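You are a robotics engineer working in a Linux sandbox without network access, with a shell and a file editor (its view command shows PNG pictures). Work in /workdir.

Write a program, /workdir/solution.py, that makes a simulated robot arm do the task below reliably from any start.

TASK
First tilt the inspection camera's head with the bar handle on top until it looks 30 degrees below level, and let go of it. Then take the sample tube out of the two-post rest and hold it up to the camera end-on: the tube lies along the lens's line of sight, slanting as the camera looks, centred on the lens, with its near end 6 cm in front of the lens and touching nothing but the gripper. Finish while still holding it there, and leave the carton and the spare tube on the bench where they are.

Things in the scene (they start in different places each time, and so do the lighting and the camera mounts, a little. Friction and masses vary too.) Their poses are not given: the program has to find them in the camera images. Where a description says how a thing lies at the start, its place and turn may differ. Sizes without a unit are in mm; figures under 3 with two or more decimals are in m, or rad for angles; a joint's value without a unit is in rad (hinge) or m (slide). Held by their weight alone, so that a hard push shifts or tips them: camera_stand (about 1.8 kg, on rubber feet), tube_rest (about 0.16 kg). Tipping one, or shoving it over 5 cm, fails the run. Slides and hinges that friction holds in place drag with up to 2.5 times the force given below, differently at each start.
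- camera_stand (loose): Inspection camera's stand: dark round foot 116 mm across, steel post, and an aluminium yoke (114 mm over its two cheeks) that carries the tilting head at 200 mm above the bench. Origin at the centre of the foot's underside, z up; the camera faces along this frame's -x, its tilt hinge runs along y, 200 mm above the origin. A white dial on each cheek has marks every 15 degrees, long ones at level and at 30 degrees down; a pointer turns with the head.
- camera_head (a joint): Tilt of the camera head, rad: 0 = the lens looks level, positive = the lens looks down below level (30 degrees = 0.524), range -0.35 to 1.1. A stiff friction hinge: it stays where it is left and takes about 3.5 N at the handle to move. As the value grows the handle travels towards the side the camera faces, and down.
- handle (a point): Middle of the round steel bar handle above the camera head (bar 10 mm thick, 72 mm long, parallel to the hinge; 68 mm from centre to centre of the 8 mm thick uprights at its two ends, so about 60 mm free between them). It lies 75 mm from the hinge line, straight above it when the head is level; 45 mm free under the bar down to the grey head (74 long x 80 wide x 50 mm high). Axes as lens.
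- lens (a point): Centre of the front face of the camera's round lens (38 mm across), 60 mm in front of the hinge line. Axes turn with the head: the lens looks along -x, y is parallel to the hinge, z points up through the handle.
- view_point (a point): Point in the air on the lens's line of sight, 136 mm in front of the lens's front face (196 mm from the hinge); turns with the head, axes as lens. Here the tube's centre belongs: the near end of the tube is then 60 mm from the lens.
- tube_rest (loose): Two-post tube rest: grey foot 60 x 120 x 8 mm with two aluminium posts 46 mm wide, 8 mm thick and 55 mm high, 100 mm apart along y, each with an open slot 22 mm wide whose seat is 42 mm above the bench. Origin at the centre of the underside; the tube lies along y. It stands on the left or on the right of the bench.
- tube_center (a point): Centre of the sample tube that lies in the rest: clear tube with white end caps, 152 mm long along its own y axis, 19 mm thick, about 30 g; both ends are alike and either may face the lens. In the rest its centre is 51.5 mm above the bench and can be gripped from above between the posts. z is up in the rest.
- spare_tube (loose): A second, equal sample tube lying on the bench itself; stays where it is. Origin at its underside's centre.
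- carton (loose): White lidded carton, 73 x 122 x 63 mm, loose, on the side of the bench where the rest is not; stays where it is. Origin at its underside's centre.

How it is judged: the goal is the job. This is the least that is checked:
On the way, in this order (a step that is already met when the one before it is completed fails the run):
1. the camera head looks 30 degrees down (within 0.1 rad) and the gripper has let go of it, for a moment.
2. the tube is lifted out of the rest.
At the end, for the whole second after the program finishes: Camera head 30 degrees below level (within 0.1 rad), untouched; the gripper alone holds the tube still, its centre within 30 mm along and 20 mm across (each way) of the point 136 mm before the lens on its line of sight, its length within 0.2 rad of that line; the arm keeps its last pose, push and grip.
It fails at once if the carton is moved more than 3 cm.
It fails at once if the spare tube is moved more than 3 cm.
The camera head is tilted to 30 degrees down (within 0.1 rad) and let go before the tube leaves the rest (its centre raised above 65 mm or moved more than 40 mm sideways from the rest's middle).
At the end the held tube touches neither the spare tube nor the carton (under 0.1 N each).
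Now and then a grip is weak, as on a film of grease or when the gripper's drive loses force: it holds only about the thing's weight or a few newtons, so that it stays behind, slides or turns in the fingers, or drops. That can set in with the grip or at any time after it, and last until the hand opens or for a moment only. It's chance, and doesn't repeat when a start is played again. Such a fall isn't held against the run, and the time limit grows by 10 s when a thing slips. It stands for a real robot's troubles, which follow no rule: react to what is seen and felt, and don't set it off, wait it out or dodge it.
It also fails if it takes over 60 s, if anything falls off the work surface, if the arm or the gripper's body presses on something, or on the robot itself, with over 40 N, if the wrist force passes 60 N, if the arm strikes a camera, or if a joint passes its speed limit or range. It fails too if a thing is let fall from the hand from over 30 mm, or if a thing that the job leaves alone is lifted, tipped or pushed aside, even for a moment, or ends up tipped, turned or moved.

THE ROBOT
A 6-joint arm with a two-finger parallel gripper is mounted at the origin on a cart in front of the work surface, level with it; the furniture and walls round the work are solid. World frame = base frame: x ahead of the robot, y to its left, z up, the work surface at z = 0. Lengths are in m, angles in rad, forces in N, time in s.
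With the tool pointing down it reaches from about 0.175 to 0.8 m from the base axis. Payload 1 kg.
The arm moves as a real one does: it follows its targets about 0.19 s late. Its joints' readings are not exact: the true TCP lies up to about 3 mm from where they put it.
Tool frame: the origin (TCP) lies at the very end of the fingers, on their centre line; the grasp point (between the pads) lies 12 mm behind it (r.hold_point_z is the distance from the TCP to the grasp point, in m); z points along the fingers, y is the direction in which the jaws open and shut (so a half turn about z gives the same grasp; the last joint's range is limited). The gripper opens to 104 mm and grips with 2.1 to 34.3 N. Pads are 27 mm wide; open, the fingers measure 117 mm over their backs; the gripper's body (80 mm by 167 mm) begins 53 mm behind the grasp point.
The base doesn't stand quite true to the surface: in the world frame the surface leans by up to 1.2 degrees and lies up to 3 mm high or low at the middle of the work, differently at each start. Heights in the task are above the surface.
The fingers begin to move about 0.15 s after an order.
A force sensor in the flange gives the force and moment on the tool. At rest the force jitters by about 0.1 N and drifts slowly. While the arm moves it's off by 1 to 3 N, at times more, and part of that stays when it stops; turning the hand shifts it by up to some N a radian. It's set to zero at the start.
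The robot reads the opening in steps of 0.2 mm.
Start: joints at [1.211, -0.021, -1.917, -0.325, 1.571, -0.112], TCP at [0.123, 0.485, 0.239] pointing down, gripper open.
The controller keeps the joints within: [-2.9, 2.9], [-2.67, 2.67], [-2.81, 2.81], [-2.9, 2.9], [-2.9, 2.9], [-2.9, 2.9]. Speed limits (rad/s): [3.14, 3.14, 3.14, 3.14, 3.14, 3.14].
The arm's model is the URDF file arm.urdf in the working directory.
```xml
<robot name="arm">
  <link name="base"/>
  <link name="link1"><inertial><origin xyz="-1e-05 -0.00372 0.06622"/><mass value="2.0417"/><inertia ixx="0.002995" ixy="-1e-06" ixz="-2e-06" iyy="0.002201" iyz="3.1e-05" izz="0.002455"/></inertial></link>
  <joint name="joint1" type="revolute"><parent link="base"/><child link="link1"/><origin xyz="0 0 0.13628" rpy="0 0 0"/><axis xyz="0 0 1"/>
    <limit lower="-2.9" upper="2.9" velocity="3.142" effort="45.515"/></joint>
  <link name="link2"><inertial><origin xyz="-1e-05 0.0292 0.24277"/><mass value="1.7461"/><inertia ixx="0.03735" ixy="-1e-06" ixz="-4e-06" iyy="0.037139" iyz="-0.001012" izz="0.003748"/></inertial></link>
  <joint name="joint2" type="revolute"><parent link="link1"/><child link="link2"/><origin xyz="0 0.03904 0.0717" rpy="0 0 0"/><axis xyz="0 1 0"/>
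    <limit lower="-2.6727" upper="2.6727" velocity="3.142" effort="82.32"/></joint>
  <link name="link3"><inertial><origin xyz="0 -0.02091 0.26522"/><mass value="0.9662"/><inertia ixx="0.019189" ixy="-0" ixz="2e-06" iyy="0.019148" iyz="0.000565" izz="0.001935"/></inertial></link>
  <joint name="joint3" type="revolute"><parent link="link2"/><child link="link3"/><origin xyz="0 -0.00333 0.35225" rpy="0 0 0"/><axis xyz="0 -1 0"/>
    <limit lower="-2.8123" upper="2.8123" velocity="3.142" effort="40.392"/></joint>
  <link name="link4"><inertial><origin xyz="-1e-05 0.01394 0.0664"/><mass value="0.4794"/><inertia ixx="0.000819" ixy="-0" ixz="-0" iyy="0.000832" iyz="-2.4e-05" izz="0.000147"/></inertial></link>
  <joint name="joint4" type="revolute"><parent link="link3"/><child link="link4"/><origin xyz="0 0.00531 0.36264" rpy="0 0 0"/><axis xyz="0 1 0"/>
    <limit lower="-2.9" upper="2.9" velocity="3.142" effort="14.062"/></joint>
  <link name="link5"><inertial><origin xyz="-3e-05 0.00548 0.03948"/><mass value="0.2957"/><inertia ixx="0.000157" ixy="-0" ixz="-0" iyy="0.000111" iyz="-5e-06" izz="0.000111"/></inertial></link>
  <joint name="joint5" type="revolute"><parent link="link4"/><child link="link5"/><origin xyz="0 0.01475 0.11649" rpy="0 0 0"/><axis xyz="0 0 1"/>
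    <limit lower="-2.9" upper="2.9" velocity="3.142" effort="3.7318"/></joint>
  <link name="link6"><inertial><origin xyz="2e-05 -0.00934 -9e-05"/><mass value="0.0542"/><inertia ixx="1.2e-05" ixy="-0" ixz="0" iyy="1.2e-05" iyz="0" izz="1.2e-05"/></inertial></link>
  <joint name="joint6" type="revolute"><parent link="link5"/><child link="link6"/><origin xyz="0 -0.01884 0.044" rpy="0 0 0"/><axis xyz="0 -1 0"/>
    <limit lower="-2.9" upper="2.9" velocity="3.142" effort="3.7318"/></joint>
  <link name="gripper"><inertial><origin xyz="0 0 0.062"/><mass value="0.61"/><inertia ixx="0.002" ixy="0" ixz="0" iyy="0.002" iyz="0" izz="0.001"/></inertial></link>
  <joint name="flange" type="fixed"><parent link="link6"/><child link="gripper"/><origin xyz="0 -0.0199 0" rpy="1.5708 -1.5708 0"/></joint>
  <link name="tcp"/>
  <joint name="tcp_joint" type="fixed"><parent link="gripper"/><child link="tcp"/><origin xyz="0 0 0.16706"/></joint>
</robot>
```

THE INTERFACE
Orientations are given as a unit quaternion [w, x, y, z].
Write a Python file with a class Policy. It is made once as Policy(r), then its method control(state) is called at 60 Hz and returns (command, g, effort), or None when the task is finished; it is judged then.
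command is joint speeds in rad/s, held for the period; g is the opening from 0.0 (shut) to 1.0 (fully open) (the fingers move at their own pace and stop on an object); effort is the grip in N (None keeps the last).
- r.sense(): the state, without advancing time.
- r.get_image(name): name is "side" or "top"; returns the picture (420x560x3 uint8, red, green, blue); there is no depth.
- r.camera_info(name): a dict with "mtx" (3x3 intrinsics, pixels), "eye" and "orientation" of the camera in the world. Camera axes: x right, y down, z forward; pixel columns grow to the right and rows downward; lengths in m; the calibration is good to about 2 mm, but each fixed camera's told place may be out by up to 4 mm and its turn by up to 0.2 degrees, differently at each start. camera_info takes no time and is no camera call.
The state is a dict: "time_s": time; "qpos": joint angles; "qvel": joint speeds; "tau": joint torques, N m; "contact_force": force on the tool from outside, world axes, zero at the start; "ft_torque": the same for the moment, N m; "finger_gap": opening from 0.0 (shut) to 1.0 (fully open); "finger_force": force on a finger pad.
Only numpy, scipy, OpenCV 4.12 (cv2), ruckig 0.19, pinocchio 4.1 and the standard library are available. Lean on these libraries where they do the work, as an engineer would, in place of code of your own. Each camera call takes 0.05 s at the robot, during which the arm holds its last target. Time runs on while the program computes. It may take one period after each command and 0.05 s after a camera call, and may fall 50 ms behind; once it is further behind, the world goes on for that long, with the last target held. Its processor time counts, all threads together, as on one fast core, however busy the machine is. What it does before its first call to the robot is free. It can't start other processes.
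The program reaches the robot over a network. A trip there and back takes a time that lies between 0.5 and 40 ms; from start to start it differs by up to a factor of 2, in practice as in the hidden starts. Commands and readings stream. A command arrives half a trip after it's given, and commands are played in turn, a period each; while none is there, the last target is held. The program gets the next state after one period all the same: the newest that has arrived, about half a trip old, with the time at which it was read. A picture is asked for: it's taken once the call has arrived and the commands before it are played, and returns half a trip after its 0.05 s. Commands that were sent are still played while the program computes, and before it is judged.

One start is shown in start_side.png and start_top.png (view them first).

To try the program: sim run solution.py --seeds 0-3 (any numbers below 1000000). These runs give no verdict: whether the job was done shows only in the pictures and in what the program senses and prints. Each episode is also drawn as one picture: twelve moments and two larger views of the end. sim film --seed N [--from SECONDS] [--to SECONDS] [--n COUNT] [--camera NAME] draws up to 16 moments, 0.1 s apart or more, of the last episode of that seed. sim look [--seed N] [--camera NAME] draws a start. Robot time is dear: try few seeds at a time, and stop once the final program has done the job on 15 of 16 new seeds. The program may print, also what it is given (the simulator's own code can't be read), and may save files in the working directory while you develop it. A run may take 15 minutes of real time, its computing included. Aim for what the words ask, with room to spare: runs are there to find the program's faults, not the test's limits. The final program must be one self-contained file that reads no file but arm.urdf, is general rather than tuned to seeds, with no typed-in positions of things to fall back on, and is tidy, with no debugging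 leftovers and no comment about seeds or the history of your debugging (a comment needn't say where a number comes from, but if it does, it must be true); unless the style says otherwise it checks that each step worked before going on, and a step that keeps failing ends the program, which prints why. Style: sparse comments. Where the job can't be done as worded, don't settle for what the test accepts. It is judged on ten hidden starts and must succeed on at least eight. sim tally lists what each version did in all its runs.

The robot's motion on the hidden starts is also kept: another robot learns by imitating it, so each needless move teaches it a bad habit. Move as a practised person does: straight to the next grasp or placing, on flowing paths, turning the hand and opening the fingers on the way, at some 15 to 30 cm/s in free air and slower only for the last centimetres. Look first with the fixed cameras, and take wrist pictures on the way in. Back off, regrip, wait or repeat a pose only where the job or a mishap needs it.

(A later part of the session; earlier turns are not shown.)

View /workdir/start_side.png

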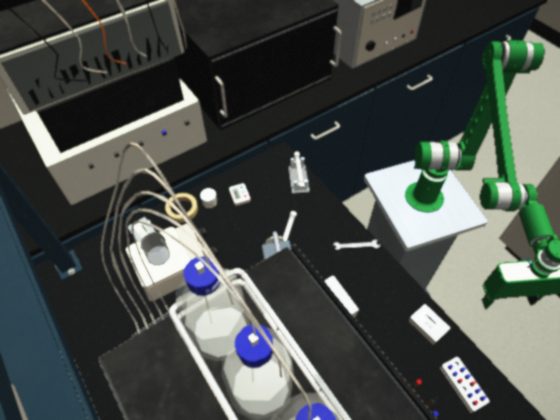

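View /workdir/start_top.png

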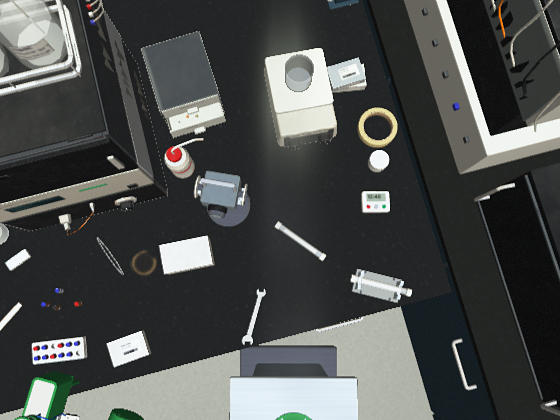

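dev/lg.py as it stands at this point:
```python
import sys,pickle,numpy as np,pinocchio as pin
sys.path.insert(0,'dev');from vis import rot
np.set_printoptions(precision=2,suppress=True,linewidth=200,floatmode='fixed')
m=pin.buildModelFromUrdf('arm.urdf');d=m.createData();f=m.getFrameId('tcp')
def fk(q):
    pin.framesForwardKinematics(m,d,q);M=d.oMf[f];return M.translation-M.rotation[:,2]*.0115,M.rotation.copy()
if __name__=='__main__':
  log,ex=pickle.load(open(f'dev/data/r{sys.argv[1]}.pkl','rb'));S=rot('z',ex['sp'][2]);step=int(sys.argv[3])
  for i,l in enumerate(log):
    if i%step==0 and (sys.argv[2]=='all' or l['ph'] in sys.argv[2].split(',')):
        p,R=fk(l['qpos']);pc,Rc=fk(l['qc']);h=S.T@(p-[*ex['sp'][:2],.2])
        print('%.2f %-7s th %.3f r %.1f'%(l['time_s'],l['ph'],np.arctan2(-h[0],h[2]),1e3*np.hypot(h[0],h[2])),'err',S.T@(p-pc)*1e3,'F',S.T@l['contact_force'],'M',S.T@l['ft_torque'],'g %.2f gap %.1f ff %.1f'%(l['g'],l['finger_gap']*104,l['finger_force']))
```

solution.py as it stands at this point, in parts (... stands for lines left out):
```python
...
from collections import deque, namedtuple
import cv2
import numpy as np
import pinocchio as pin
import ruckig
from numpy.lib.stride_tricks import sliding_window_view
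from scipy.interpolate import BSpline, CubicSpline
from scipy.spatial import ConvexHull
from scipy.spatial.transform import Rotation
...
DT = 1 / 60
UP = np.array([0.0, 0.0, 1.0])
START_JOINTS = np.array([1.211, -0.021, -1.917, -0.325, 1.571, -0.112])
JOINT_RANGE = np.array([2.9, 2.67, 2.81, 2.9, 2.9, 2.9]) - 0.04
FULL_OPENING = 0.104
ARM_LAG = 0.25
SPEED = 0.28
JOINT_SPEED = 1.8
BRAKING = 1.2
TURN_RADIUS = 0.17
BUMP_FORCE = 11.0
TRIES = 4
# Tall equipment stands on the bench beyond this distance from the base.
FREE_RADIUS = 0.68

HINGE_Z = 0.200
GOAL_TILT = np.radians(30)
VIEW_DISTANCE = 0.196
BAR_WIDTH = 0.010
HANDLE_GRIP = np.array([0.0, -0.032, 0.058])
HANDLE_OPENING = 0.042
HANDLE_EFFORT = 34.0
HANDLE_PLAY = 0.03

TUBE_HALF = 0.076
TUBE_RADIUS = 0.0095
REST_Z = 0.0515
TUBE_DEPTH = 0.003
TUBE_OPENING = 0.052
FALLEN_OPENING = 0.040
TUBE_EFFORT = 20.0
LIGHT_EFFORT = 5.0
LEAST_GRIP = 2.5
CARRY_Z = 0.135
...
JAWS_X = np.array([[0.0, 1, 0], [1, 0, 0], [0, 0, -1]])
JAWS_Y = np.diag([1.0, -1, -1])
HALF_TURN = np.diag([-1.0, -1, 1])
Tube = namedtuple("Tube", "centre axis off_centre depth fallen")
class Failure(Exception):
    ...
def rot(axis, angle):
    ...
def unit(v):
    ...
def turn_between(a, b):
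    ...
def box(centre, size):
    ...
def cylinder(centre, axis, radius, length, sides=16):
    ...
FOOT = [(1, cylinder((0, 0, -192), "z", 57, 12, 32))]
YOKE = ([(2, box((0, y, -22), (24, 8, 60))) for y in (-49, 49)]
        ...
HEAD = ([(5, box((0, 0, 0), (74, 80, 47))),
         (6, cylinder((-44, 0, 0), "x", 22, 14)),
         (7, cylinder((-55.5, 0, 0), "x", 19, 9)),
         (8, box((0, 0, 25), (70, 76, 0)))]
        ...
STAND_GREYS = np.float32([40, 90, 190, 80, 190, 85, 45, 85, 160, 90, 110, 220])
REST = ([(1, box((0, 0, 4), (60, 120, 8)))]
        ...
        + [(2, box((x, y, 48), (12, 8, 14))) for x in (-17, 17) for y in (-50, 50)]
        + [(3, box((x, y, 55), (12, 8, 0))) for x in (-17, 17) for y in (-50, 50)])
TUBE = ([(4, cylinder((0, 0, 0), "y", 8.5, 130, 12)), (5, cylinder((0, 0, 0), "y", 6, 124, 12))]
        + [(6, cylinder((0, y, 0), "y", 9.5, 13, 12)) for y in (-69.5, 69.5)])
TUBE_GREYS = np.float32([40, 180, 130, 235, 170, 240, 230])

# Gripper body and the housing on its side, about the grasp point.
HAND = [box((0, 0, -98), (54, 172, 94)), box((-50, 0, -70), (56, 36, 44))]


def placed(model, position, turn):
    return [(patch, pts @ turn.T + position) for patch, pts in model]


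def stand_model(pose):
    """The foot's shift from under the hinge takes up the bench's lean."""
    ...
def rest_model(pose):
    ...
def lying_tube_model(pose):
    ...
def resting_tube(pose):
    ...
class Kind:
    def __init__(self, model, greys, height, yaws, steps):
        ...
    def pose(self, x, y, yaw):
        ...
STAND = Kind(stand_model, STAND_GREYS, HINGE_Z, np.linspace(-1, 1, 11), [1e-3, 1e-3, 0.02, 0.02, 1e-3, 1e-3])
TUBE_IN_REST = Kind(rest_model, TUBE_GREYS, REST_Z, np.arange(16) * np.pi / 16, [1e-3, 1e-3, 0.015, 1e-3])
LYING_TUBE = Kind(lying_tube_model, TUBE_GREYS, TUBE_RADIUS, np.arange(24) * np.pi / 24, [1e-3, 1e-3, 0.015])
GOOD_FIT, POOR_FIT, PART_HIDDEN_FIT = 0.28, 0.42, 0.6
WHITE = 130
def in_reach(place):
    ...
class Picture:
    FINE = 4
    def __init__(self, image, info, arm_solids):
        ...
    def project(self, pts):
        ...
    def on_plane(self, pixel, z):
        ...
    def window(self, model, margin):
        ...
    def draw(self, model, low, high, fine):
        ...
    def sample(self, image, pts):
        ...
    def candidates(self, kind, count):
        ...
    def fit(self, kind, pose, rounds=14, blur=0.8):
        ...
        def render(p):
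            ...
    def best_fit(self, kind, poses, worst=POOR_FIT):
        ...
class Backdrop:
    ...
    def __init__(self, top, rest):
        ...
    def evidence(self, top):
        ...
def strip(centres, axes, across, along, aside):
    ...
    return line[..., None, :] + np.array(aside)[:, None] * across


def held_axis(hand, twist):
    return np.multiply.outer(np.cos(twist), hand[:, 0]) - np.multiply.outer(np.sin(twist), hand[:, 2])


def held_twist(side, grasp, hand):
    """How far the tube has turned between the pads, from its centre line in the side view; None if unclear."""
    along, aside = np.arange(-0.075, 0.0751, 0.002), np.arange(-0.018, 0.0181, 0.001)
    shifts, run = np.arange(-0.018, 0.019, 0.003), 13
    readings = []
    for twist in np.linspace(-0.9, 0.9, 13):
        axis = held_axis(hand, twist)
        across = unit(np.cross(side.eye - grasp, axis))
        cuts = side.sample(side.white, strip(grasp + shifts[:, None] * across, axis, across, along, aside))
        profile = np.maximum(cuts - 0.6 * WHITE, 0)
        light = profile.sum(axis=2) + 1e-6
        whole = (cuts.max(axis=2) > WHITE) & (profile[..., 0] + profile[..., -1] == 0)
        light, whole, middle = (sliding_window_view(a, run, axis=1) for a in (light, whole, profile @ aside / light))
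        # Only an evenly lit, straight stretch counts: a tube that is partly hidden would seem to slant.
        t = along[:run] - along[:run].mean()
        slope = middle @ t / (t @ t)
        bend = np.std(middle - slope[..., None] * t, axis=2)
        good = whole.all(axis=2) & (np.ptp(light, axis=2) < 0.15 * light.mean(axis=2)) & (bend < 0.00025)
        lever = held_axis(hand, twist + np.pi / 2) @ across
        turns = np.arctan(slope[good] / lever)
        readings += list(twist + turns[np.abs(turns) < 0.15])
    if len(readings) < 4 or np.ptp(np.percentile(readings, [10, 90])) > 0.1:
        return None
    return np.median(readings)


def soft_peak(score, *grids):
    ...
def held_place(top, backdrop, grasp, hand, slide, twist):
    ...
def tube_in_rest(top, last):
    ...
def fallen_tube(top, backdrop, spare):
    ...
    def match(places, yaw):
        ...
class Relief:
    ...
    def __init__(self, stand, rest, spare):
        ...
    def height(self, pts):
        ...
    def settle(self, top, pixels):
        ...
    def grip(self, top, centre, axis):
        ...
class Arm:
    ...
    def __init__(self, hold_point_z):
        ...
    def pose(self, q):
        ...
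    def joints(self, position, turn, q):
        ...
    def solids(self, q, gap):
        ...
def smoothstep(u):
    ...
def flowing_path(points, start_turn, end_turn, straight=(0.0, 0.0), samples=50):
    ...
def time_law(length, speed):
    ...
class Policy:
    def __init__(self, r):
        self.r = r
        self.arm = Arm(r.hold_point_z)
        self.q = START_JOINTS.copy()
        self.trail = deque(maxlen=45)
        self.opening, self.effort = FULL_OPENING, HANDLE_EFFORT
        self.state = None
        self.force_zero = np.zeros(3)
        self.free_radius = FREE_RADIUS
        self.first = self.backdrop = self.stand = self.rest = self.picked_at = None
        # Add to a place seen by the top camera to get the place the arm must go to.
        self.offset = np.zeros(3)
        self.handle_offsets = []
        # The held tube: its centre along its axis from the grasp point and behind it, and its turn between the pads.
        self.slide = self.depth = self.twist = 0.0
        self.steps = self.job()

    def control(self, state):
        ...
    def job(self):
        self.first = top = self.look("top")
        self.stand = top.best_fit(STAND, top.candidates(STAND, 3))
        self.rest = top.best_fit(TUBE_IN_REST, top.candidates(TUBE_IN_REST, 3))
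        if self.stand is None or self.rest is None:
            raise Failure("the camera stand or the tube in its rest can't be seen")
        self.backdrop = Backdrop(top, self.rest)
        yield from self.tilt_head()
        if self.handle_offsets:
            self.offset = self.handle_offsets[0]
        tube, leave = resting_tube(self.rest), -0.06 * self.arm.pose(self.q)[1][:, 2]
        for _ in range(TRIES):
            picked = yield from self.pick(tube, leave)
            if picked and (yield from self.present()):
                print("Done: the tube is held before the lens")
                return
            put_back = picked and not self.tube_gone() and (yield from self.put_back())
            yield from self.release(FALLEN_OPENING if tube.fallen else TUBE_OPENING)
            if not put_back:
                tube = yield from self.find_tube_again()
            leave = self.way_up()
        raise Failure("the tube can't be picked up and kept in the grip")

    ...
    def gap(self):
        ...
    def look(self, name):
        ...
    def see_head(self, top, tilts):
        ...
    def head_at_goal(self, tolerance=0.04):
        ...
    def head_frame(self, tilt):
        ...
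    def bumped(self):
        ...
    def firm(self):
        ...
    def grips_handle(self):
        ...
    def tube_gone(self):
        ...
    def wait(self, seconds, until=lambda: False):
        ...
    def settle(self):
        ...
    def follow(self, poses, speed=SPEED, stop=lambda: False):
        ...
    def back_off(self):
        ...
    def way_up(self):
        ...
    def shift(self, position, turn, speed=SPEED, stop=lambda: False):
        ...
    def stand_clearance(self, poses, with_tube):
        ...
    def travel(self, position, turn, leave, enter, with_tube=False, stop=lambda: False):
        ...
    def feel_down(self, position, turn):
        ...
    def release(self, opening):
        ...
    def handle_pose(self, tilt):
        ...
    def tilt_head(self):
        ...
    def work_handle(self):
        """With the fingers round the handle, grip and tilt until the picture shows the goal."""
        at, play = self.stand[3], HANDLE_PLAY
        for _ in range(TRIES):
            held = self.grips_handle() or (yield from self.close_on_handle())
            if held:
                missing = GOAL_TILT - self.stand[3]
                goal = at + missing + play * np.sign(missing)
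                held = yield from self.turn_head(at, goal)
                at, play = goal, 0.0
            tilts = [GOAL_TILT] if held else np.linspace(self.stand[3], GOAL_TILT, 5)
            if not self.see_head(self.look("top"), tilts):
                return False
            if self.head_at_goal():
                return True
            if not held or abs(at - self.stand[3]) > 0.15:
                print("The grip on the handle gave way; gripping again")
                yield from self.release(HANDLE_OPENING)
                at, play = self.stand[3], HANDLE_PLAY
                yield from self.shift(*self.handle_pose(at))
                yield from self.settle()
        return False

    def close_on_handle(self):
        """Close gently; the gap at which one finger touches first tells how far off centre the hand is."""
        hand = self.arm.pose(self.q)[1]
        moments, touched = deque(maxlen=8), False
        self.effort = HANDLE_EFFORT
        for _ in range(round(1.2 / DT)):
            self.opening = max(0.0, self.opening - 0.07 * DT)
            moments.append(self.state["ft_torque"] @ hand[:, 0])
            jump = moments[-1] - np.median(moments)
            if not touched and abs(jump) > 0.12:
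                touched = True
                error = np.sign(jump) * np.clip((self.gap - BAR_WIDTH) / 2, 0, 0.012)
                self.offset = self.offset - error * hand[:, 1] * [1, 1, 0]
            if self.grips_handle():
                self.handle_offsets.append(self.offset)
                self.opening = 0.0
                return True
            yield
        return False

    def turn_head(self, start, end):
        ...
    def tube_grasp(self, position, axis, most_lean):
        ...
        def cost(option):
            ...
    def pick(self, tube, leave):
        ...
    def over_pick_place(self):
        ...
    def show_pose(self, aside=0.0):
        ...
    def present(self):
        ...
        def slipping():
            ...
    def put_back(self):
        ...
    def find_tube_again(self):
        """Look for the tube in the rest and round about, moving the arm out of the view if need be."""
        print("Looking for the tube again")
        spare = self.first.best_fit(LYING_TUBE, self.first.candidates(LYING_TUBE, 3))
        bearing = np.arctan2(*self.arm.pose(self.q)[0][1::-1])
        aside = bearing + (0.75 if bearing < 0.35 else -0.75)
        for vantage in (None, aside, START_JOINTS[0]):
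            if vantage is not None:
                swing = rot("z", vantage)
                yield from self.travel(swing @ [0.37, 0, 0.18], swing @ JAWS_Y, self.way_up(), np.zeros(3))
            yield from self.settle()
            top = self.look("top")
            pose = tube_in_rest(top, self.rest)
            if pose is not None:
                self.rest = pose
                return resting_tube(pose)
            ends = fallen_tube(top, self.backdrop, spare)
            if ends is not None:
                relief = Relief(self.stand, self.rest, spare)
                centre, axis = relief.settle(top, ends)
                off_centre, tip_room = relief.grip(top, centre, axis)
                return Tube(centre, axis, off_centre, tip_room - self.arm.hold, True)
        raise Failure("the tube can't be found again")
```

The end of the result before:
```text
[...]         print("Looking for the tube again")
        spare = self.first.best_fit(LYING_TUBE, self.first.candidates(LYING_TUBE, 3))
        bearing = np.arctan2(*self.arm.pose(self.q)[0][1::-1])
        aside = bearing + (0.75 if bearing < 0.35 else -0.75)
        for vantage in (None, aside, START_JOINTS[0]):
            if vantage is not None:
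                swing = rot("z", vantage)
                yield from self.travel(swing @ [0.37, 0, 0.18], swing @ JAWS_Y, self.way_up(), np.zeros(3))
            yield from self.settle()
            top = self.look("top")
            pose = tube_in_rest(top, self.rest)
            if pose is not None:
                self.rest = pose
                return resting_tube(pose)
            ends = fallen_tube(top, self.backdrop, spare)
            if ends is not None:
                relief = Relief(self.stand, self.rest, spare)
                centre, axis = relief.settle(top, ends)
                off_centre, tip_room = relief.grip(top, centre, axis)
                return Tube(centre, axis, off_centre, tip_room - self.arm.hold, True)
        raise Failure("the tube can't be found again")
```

```bash
cd /workdir; python3 dev/lg.py 106 present 1 | tail -14 | cut -c1-6,95-; cat > dev/t7.py <<'E'
import sys,pickle,time;sys.path.insert(0,'.')
from solution import *
np.set_printoptions(precision=1,suppress=True,linewidth=200)
A=Arm(.0115);ims=[];D=[]
for s in list(range(100,112))+[0,1,3,9,12,13,14]:
    log,ex=pickle.load(open(f'dev/data/r{s}.pkl','rb'));pics=ex['pics']
    mk=lambda p:Picture(p[2],p[3],A.solids(p[4],p[5]))
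    p=pics[1];P=mk(p);g,R=A.pose(p[4])
    al,asd=np.arange(-.1,.1,.001),np.arange(-.05,.0501,.001)
    im=P.sample(P.white,strip(g-.145*R[:,2],R[:,1],R[:,0],al,asd));ims.append(im)
    rows=im[(al>.04)&(al<.07)];w=np.clip((rows-100)/50,0,1)[:,15:-15];c=np.median(w@asd[15:-15]/(w.sum(1)+1e-6))
    q=[p for p in pics if p[0]=='top'][-1];g2,R2=A.pose(q[6]);pl=held_place(mk(q),Backdrop(mk(pics[0]),ex['rp']),g2-.003*R2[:,2]-q[7],R2,0,0.)
    D.append((c*1e3,-pl[1]*1e3));print(s,'plate %.1f width %.1f final %.1f'%(c*1e3,np.median(w.sum(1)),-pl[1]*1e3))
D=np.array(D);print(D.mean(0),D.std(0),np.mean(D[:,1]-D[:,0]),np.std(D[:,1]-D[:,0]))
cv2.imwrite('pics/z.png',cv2.resize(np.hstack(ims[:8]).astype(np.uint8),None,fx=2,fy=2))
E
python3 dev/t7.py
```

View /workdir/pics/z.png

```text
12.30 .07] g 0.00 gap 18.9 ff 7.2
12.32 .07] g 0.00 gap 18.9 ff 7.2
12.33 .06] g 0.00 gap 18.9 ff 7.2
12.35 .07] g 0.00 gap 18.9 ff 7.2
12.37 .07] g 0.00 gap 18.9 ff 7.2
12.38 .07] g 0.00 gap 18.9 ff 7.2
12.40 .05] g 0.00 gap 18.9 ff 7.2
12.42 .07] g 0.00 gap 18.9 ff 7.2
12.43 .06] g 0.00 gap 18.9 ff 7.2
12.45 .07] g 0.00 gap 18.9 ff 7.2
12.47 .06] g 0.00 gap 18.9 ff 7.2
12.48 .06] g 0.00 gap 18.9 ff 7.2
12.72 .07] g 0.00 gap 18.9 ff 7.2
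12.74 .05] g 0.00 gap 18.9 ff 7.2
100 plate 3.9 width 56.7 final -9.4
101 plate 2.9 width 45.9 final -3.7
102 plate 5.5 width 45.0 final 0.2
103 plate 8.1 width 46.4 final 6.5
104 plate 4.2 width 45.0 final -0.2
105 plate 6.7 width 49.7 final 4.1
106 plate 4.2 width 54.4 final -5.9
107 plate 0.1 width 45.4 final -6.1
108 plate 4.5 width 50.6 final -2.8
109 plate 2.9 width 56.4 final -10.0
110 plate 0.9 width 50.8 final -1.9
111 plate -3.4 width 45.7 final -8.6
0 plate 6.3 width 49.6 final 0.4
1 plate 5.8 width 43.4 final 3.7
3 plate 1.6 width 48.6 final -6.1
9 plate 3.2 width 46.8 final -3.8
12 plate 4.2 width 53.1 final 2.3
13 plate 6.5 width 48.6 final 1.7
14 plate 2.4 width 39.8 final 2.0
[ 3.7 -2. ] [2.6 4.7] -5.69431732947416 3.4955501094017656
```

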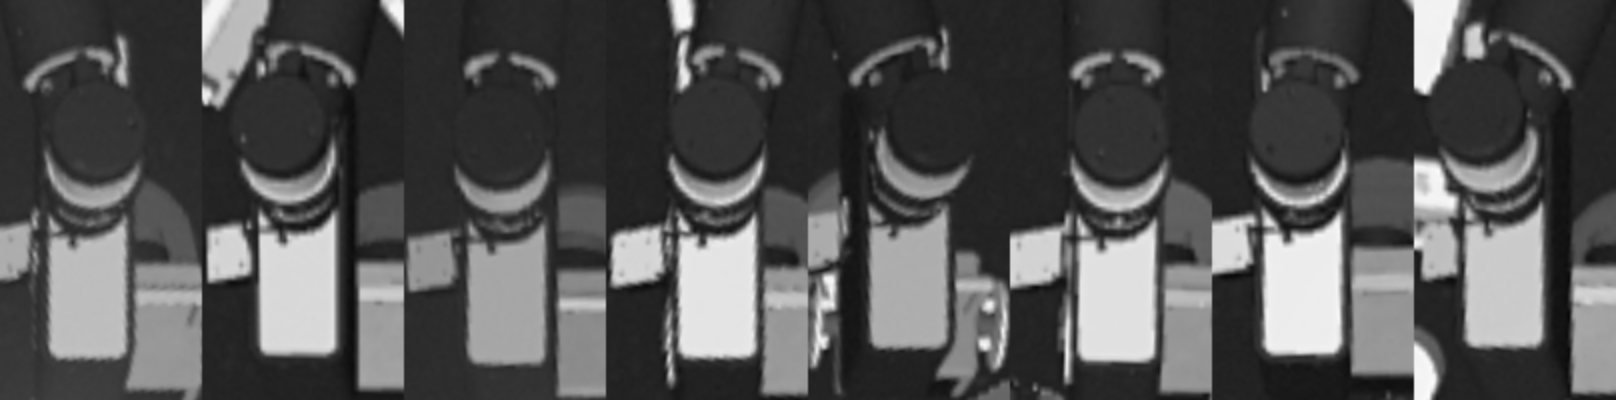

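```bash
cd /workdir; python3 - <<'E'
s=open('solution.py').read()
def rep(a,b):
    global s
    assert s.count(a)==1,(a,s.count(a)); s=s.replace(a,b)
rep("def held_twist",'''def hand_seen_aside(top, grasp, hand):
    """How far along its x the top camera sees the hand, by the edges of the white plate on its back."""
    shifts = np.linspace(-0.015, 0.015, 61)
    centres = grasp + PLATE_Z * hand[:, 2] + shifts[:, None] * hand[:, 0]
    edges = PLATE_HALF_WIDTH * np.array([-1, -1, 1, 1]) + [-0.002, 0.002, -0.002, 0.002]
    white = top.sample(top.white, strip(centres, hand[:, 1], hand[:, 0], np.linspace(0.04, 0.068, 15), edges))
    contrast = white.mean(axis=1) @ [-0.5, 0.5, 0.5, -0.5]
    return soft_peak(contrast / 4, shifts)[0] if contrast.max() > 40 else 0.0


def held_twist''')
rep("box((-50, 0, -70), (56, 36, 44))]\n","box((-50, 0, -70), (56, 36, 44))]\nPLATE_Z, PLATE_HALF_WIDTH = -0.145, 0.0195\n")
open('solution.py','w').write(s)
t=open('dev/t7.py').read().replace("    q=[p","    c=hand_seen_aside(P,g,R)\n    q=[p");open('dev/t7.py','w').write(t)
E
python3 dev/t7.py
```

```text
100 plate -6.6 width 56.7 final -9.4
101 plate -2.6 width 45.9 final -3.7
102 plate 1.0 width 45.0 final 0.2
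103 plate 5.2 width 46.4 final 6.5
104 plate -0.2 width 45.0 final -0.2
105 plate 3.1 width 49.7 final 4.1
106 plate -5.0 width 54.4 final -5.9
107 plate -5.3 width 45.4 final -6.1
108 plate -2.7 width 50.6 final -2.8
109 plate -7.3 width 56.4 final -10.0
110 plate -1.0 width 50.8 final -1.9
111 plate -8.2 width 45.7 final -8.6
0 plate -0.6 width 49.6 final 0.4
1 plate 2.4 width 43.4 final 3.7
3 plate -5.2 width 48.6 final -6.1
9 plate -2.0 width 46.8 final -3.8
12 plate 1.6 width 53.1 final 2.3
13 plate 0.7 width 48.6 final 1.7
14 plate 2.0 width 39.8 final 2.0
[-1.6 -2. ] [3.7 4.7] -0.37856566788739593 1.1970531318828679
```

```bash
cd /workdir; python3 - <<'E'
s=open('solution.py').read()
def rep(a,b):
    global s
    assert s.count(a)==1,(a,s.count(a)); s=s.replace(a,b)
rep('''        # Add to a place seen by the top camera to get the place the arm must go to.
        self.offset = np.zeros(3)
        self.handle_offsets = []
''','''        # Add to a place seen by the top camera to get the place the arm must go to.
        # It is felt across the handle and seen along it.
        self.offset, self.felt_offset, self.seen_offset = np.zeros(3), None, np.zeros(3)
''')
rep('''        if self.handle_offsets:
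            self.offset = self.handle_offsets[0]
''','''        if self.felt_offset is not None:
            self.offset = self.felt_offset + self.seen_offset
''')
rep('''                self.handle_offsets.append(self.offset)
''','''                if self.felt_offset is None:
                    self.felt_offset = self.offset
''')
rep('''            if not self.see_head(self.look("top"), tilts):
                return False
            if self.head_at_goal():
                return True
''','''            top = self.look("top")
            if not self.see_head(top, tilts):
                return False
            if self.head_at_goal():
                grasp, hand = self.arm.pose(self.state["qpos"])
                self.seen_offset = -hand_seen_aside(top, grasp, hand) * hand[:, 0]
                return True
''')
rep("HANDLE_GRIP = np.array([0.0, -0.032, 0.058])","HANDLE_GRIP = np.array([0.0, -0.033, 0.058])")
open('solution.py','w').write(s)
E
cat > dev/t8.py <<'E'
import sys,pickle;sys.path.insert(0,'.')
from solution import *
np.set_printoptions(precision=1,suppress=True,linewidth=200)
A=Arm(.0115)
for s in sys.argv[1:]:
    log,ex=pickle.load(open(f'dev/data/r{s}.pkl','rb'));z=np.zeros(3);m={}
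    for l in log:
        z+=(l['contact_force']-z)*DT/.8;m[l['ph']]=max(m.get(l['ph'],0),round(float(np.linalg.norm(l['contact_force']-z)),1))
    P={ph:[A.pose(l['qpos']) for l in log if l['ph']==ph] for ph in('','pick','present')}
    def lat(ps,ref,h):
        d=np.array([(p-ref[0])@ref[1] for p,_ in ps]);return [round(1e3*np.abs(d[(np.abs(d[:,2])<h)&(np.linalg.norm(d,axis=1)<.1),k]).max(),1) for k in(0,1)]
    hp=[A.pose(l['qpos']) for l in log if l['ph']=='close_on_handle']
    t=np.array([l['time_s'] for l in log]);p=np.array([A.pose(l['qpos'])[0] for l in log]);v=np.linalg.norm(p[6:]-p[:-6],axis=1)/(t[6:]-t[:-6])
    print(s,m,'handle in',*lat(P['']+hp,hp[-1],.036),'out',*lat(P['pick'][:60],P['pick'][0],.036),'tube in',*lat(P['pick'],P['pick'][-1],.028),'out',*lat(P['present'][:50],P['present'][0],.016),'vmax %.2f zmax %.2f'%(v.max(),p[:,2].max()))
print((v[::10]*100).round().astype(int))
E
python3 dev/t8.py $(seq 100 111) 13 0
```

```text
100 {'': 3.3, 'close_on_handle': 3.9, 'turn_head': 5.1, 'pick': 2.9, 'present': 4.3} handle in 3.0 23.4 out 69.5 38.7 tube in 1.5 1.2 out 1.0 1.9 vmax 0.28 zmax 0.32
101 {'': 3.3, 'close_on_handle': 3.0, 'turn_head': 5.1, 'pick': 6.3, 'present': 3.0} handle in 4.7 32.1 out 21.2 48.4 tube in 0.6 0.6 out 1.9 0.5 vmax 0.29 zmax 0.32
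102 {'': 3.0, 'close_on_handle': 4.7, 'turn_head': 4.5, 'pick': 3.1, 'present': 3.8} handle in 2.4 32.0 out 5.5 4.6 tube in 1.3 2.3 out 1.9 0.6 vmax 0.28 zmax 0.32
103 {'': 2.9, 'close_on_handle': 3.8, 'turn_head': 5.4, 'pick': 3.5, 'present': 4.2} handle in 4.1 24.1 out 6.1 6.8 tube in 1.4 0.6 out 1.1 1.7 vmax 0.29 zmax 0.32
104 {'': 3.4, 'close_on_handle': 2.8, 'turn_head': 4.2, 'pick': 3.4, 'present': 3.6} handle in 2.6 30.5 out 0.8 5.8 tube in 0.8 0.8 out 0.6 1.8 vmax 0.28 zmax 0.32
105 {'': 3.9, 'close_on_handle': 5.6, 'turn_head': 4.9, 'pick': 4.6, 'present': 5.0} handle in 2.7 35.2 out 60.9 52.6 tube in 0.8 0.8 out 1.1 1.7 vmax 0.28 zmax 0.32
106 {'': 3.7, 'close_on_handle': 2.7, 'turn_head': 3.6, 'pick': 3.5, 'present': 5.1} handle in 3.4 20.2 out 66.1 50.3 tube in 1.2 1.2 out 1.0 1.8 vmax 0.29 zmax 0.32
107 {'': 3.2, 'close_on_handle': 2.8, 'turn_head': 3.9, 'pick': 3.6, 'present': 4.0} handle in 3.5 28.5 out 8.3 4.5 tube in 0.7 1.5 out 2.1 0.4 vmax 0.28 zmax 0.32
108 {'': 2.8, 'close_on_handle': 5.7, 'turn_head': 6.0, 'pick': 4.5, 'present': 3.6} handle in 2.7 34.7 out 5.9 7.7 tube in 1.0 1.2 out 0.8 1.9 vmax 0.29 zmax 0.32
109 {'': 4.0, 'close_on_handle': 4.1, 'turn_head': 7.6, 'pick': 3.7, 'present': 3.7} handle in 2.4 29.9 out 50.9 55.7 tube in 0.9 1.5 out 1.1 1.7 vmax 0.30 zmax 0.32
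110 {'': 3.2, 'close_on_handle': 3.2, 'turn_head': 4.7, 'pick': 3.6, 'present': 5.9} handle in 2.4 30.8 out 48.3 60.3 tube in 1.2 1.1 out 1.1 1.8 vmax 0.29 zmax 0.32
111 {'': 2.9, 'close_on_handle': 2.8, 'turn_head': 4.3, 'pick': 3.7, 'present': 3.9} handle in 4.5 22.4 out 1.4 7.8 tube in 0.9 0.9 out 1.0 1.7 vmax 0.28 zmax 0.32
13 {'': 6.3, 'close_on_handle': 5.8, 'turn_head': 6.3, 'pick': 6.0, 'present': 4.0, 'find_tube_again': 3.5, 'feel_down': 1.5} handle in 2.5 42.1 out 69.7 45.5 tube in 16.5 1.0 out 0.8 8.4 vmax 0.28 zmax 0.32
0 {'': 3.2, 'close_on_handle': 4.6, 'turn_head': 4.7, 'pick': 4.1, 'present': 8.8, 'put_back': 8.7, 'find_tube_again': 1.1} handle in 2.9 27.5 out 6.9 5.9 tube in 2.7 1.1 out 0.2 8.2 vmax 0.28 zmax 0.32
[ 0  0  6 15 23 27 28 28 28 28 28 28 28 28 28 28 28 28 28 24 14  7  3  1  0  0  0  1  3  3  4  4  2  0  0  1  1  1 10 16 23 28 27 27 27 27 27 27 26 22 14  5  1  0  0  0  4 13 20 20 19 18 17 16 16 17
 18 20 20 14  6  2  1  0  0  5 11 18 21 18 16 16 16 16 17 19 21 15  9  3  2  5  6  6  6  6  6  4  1  0  0  0  0  0  0  0  0  0  5 14 21 20 19 17 17 16 16 17 18 21 19 12  5  1  0]
```

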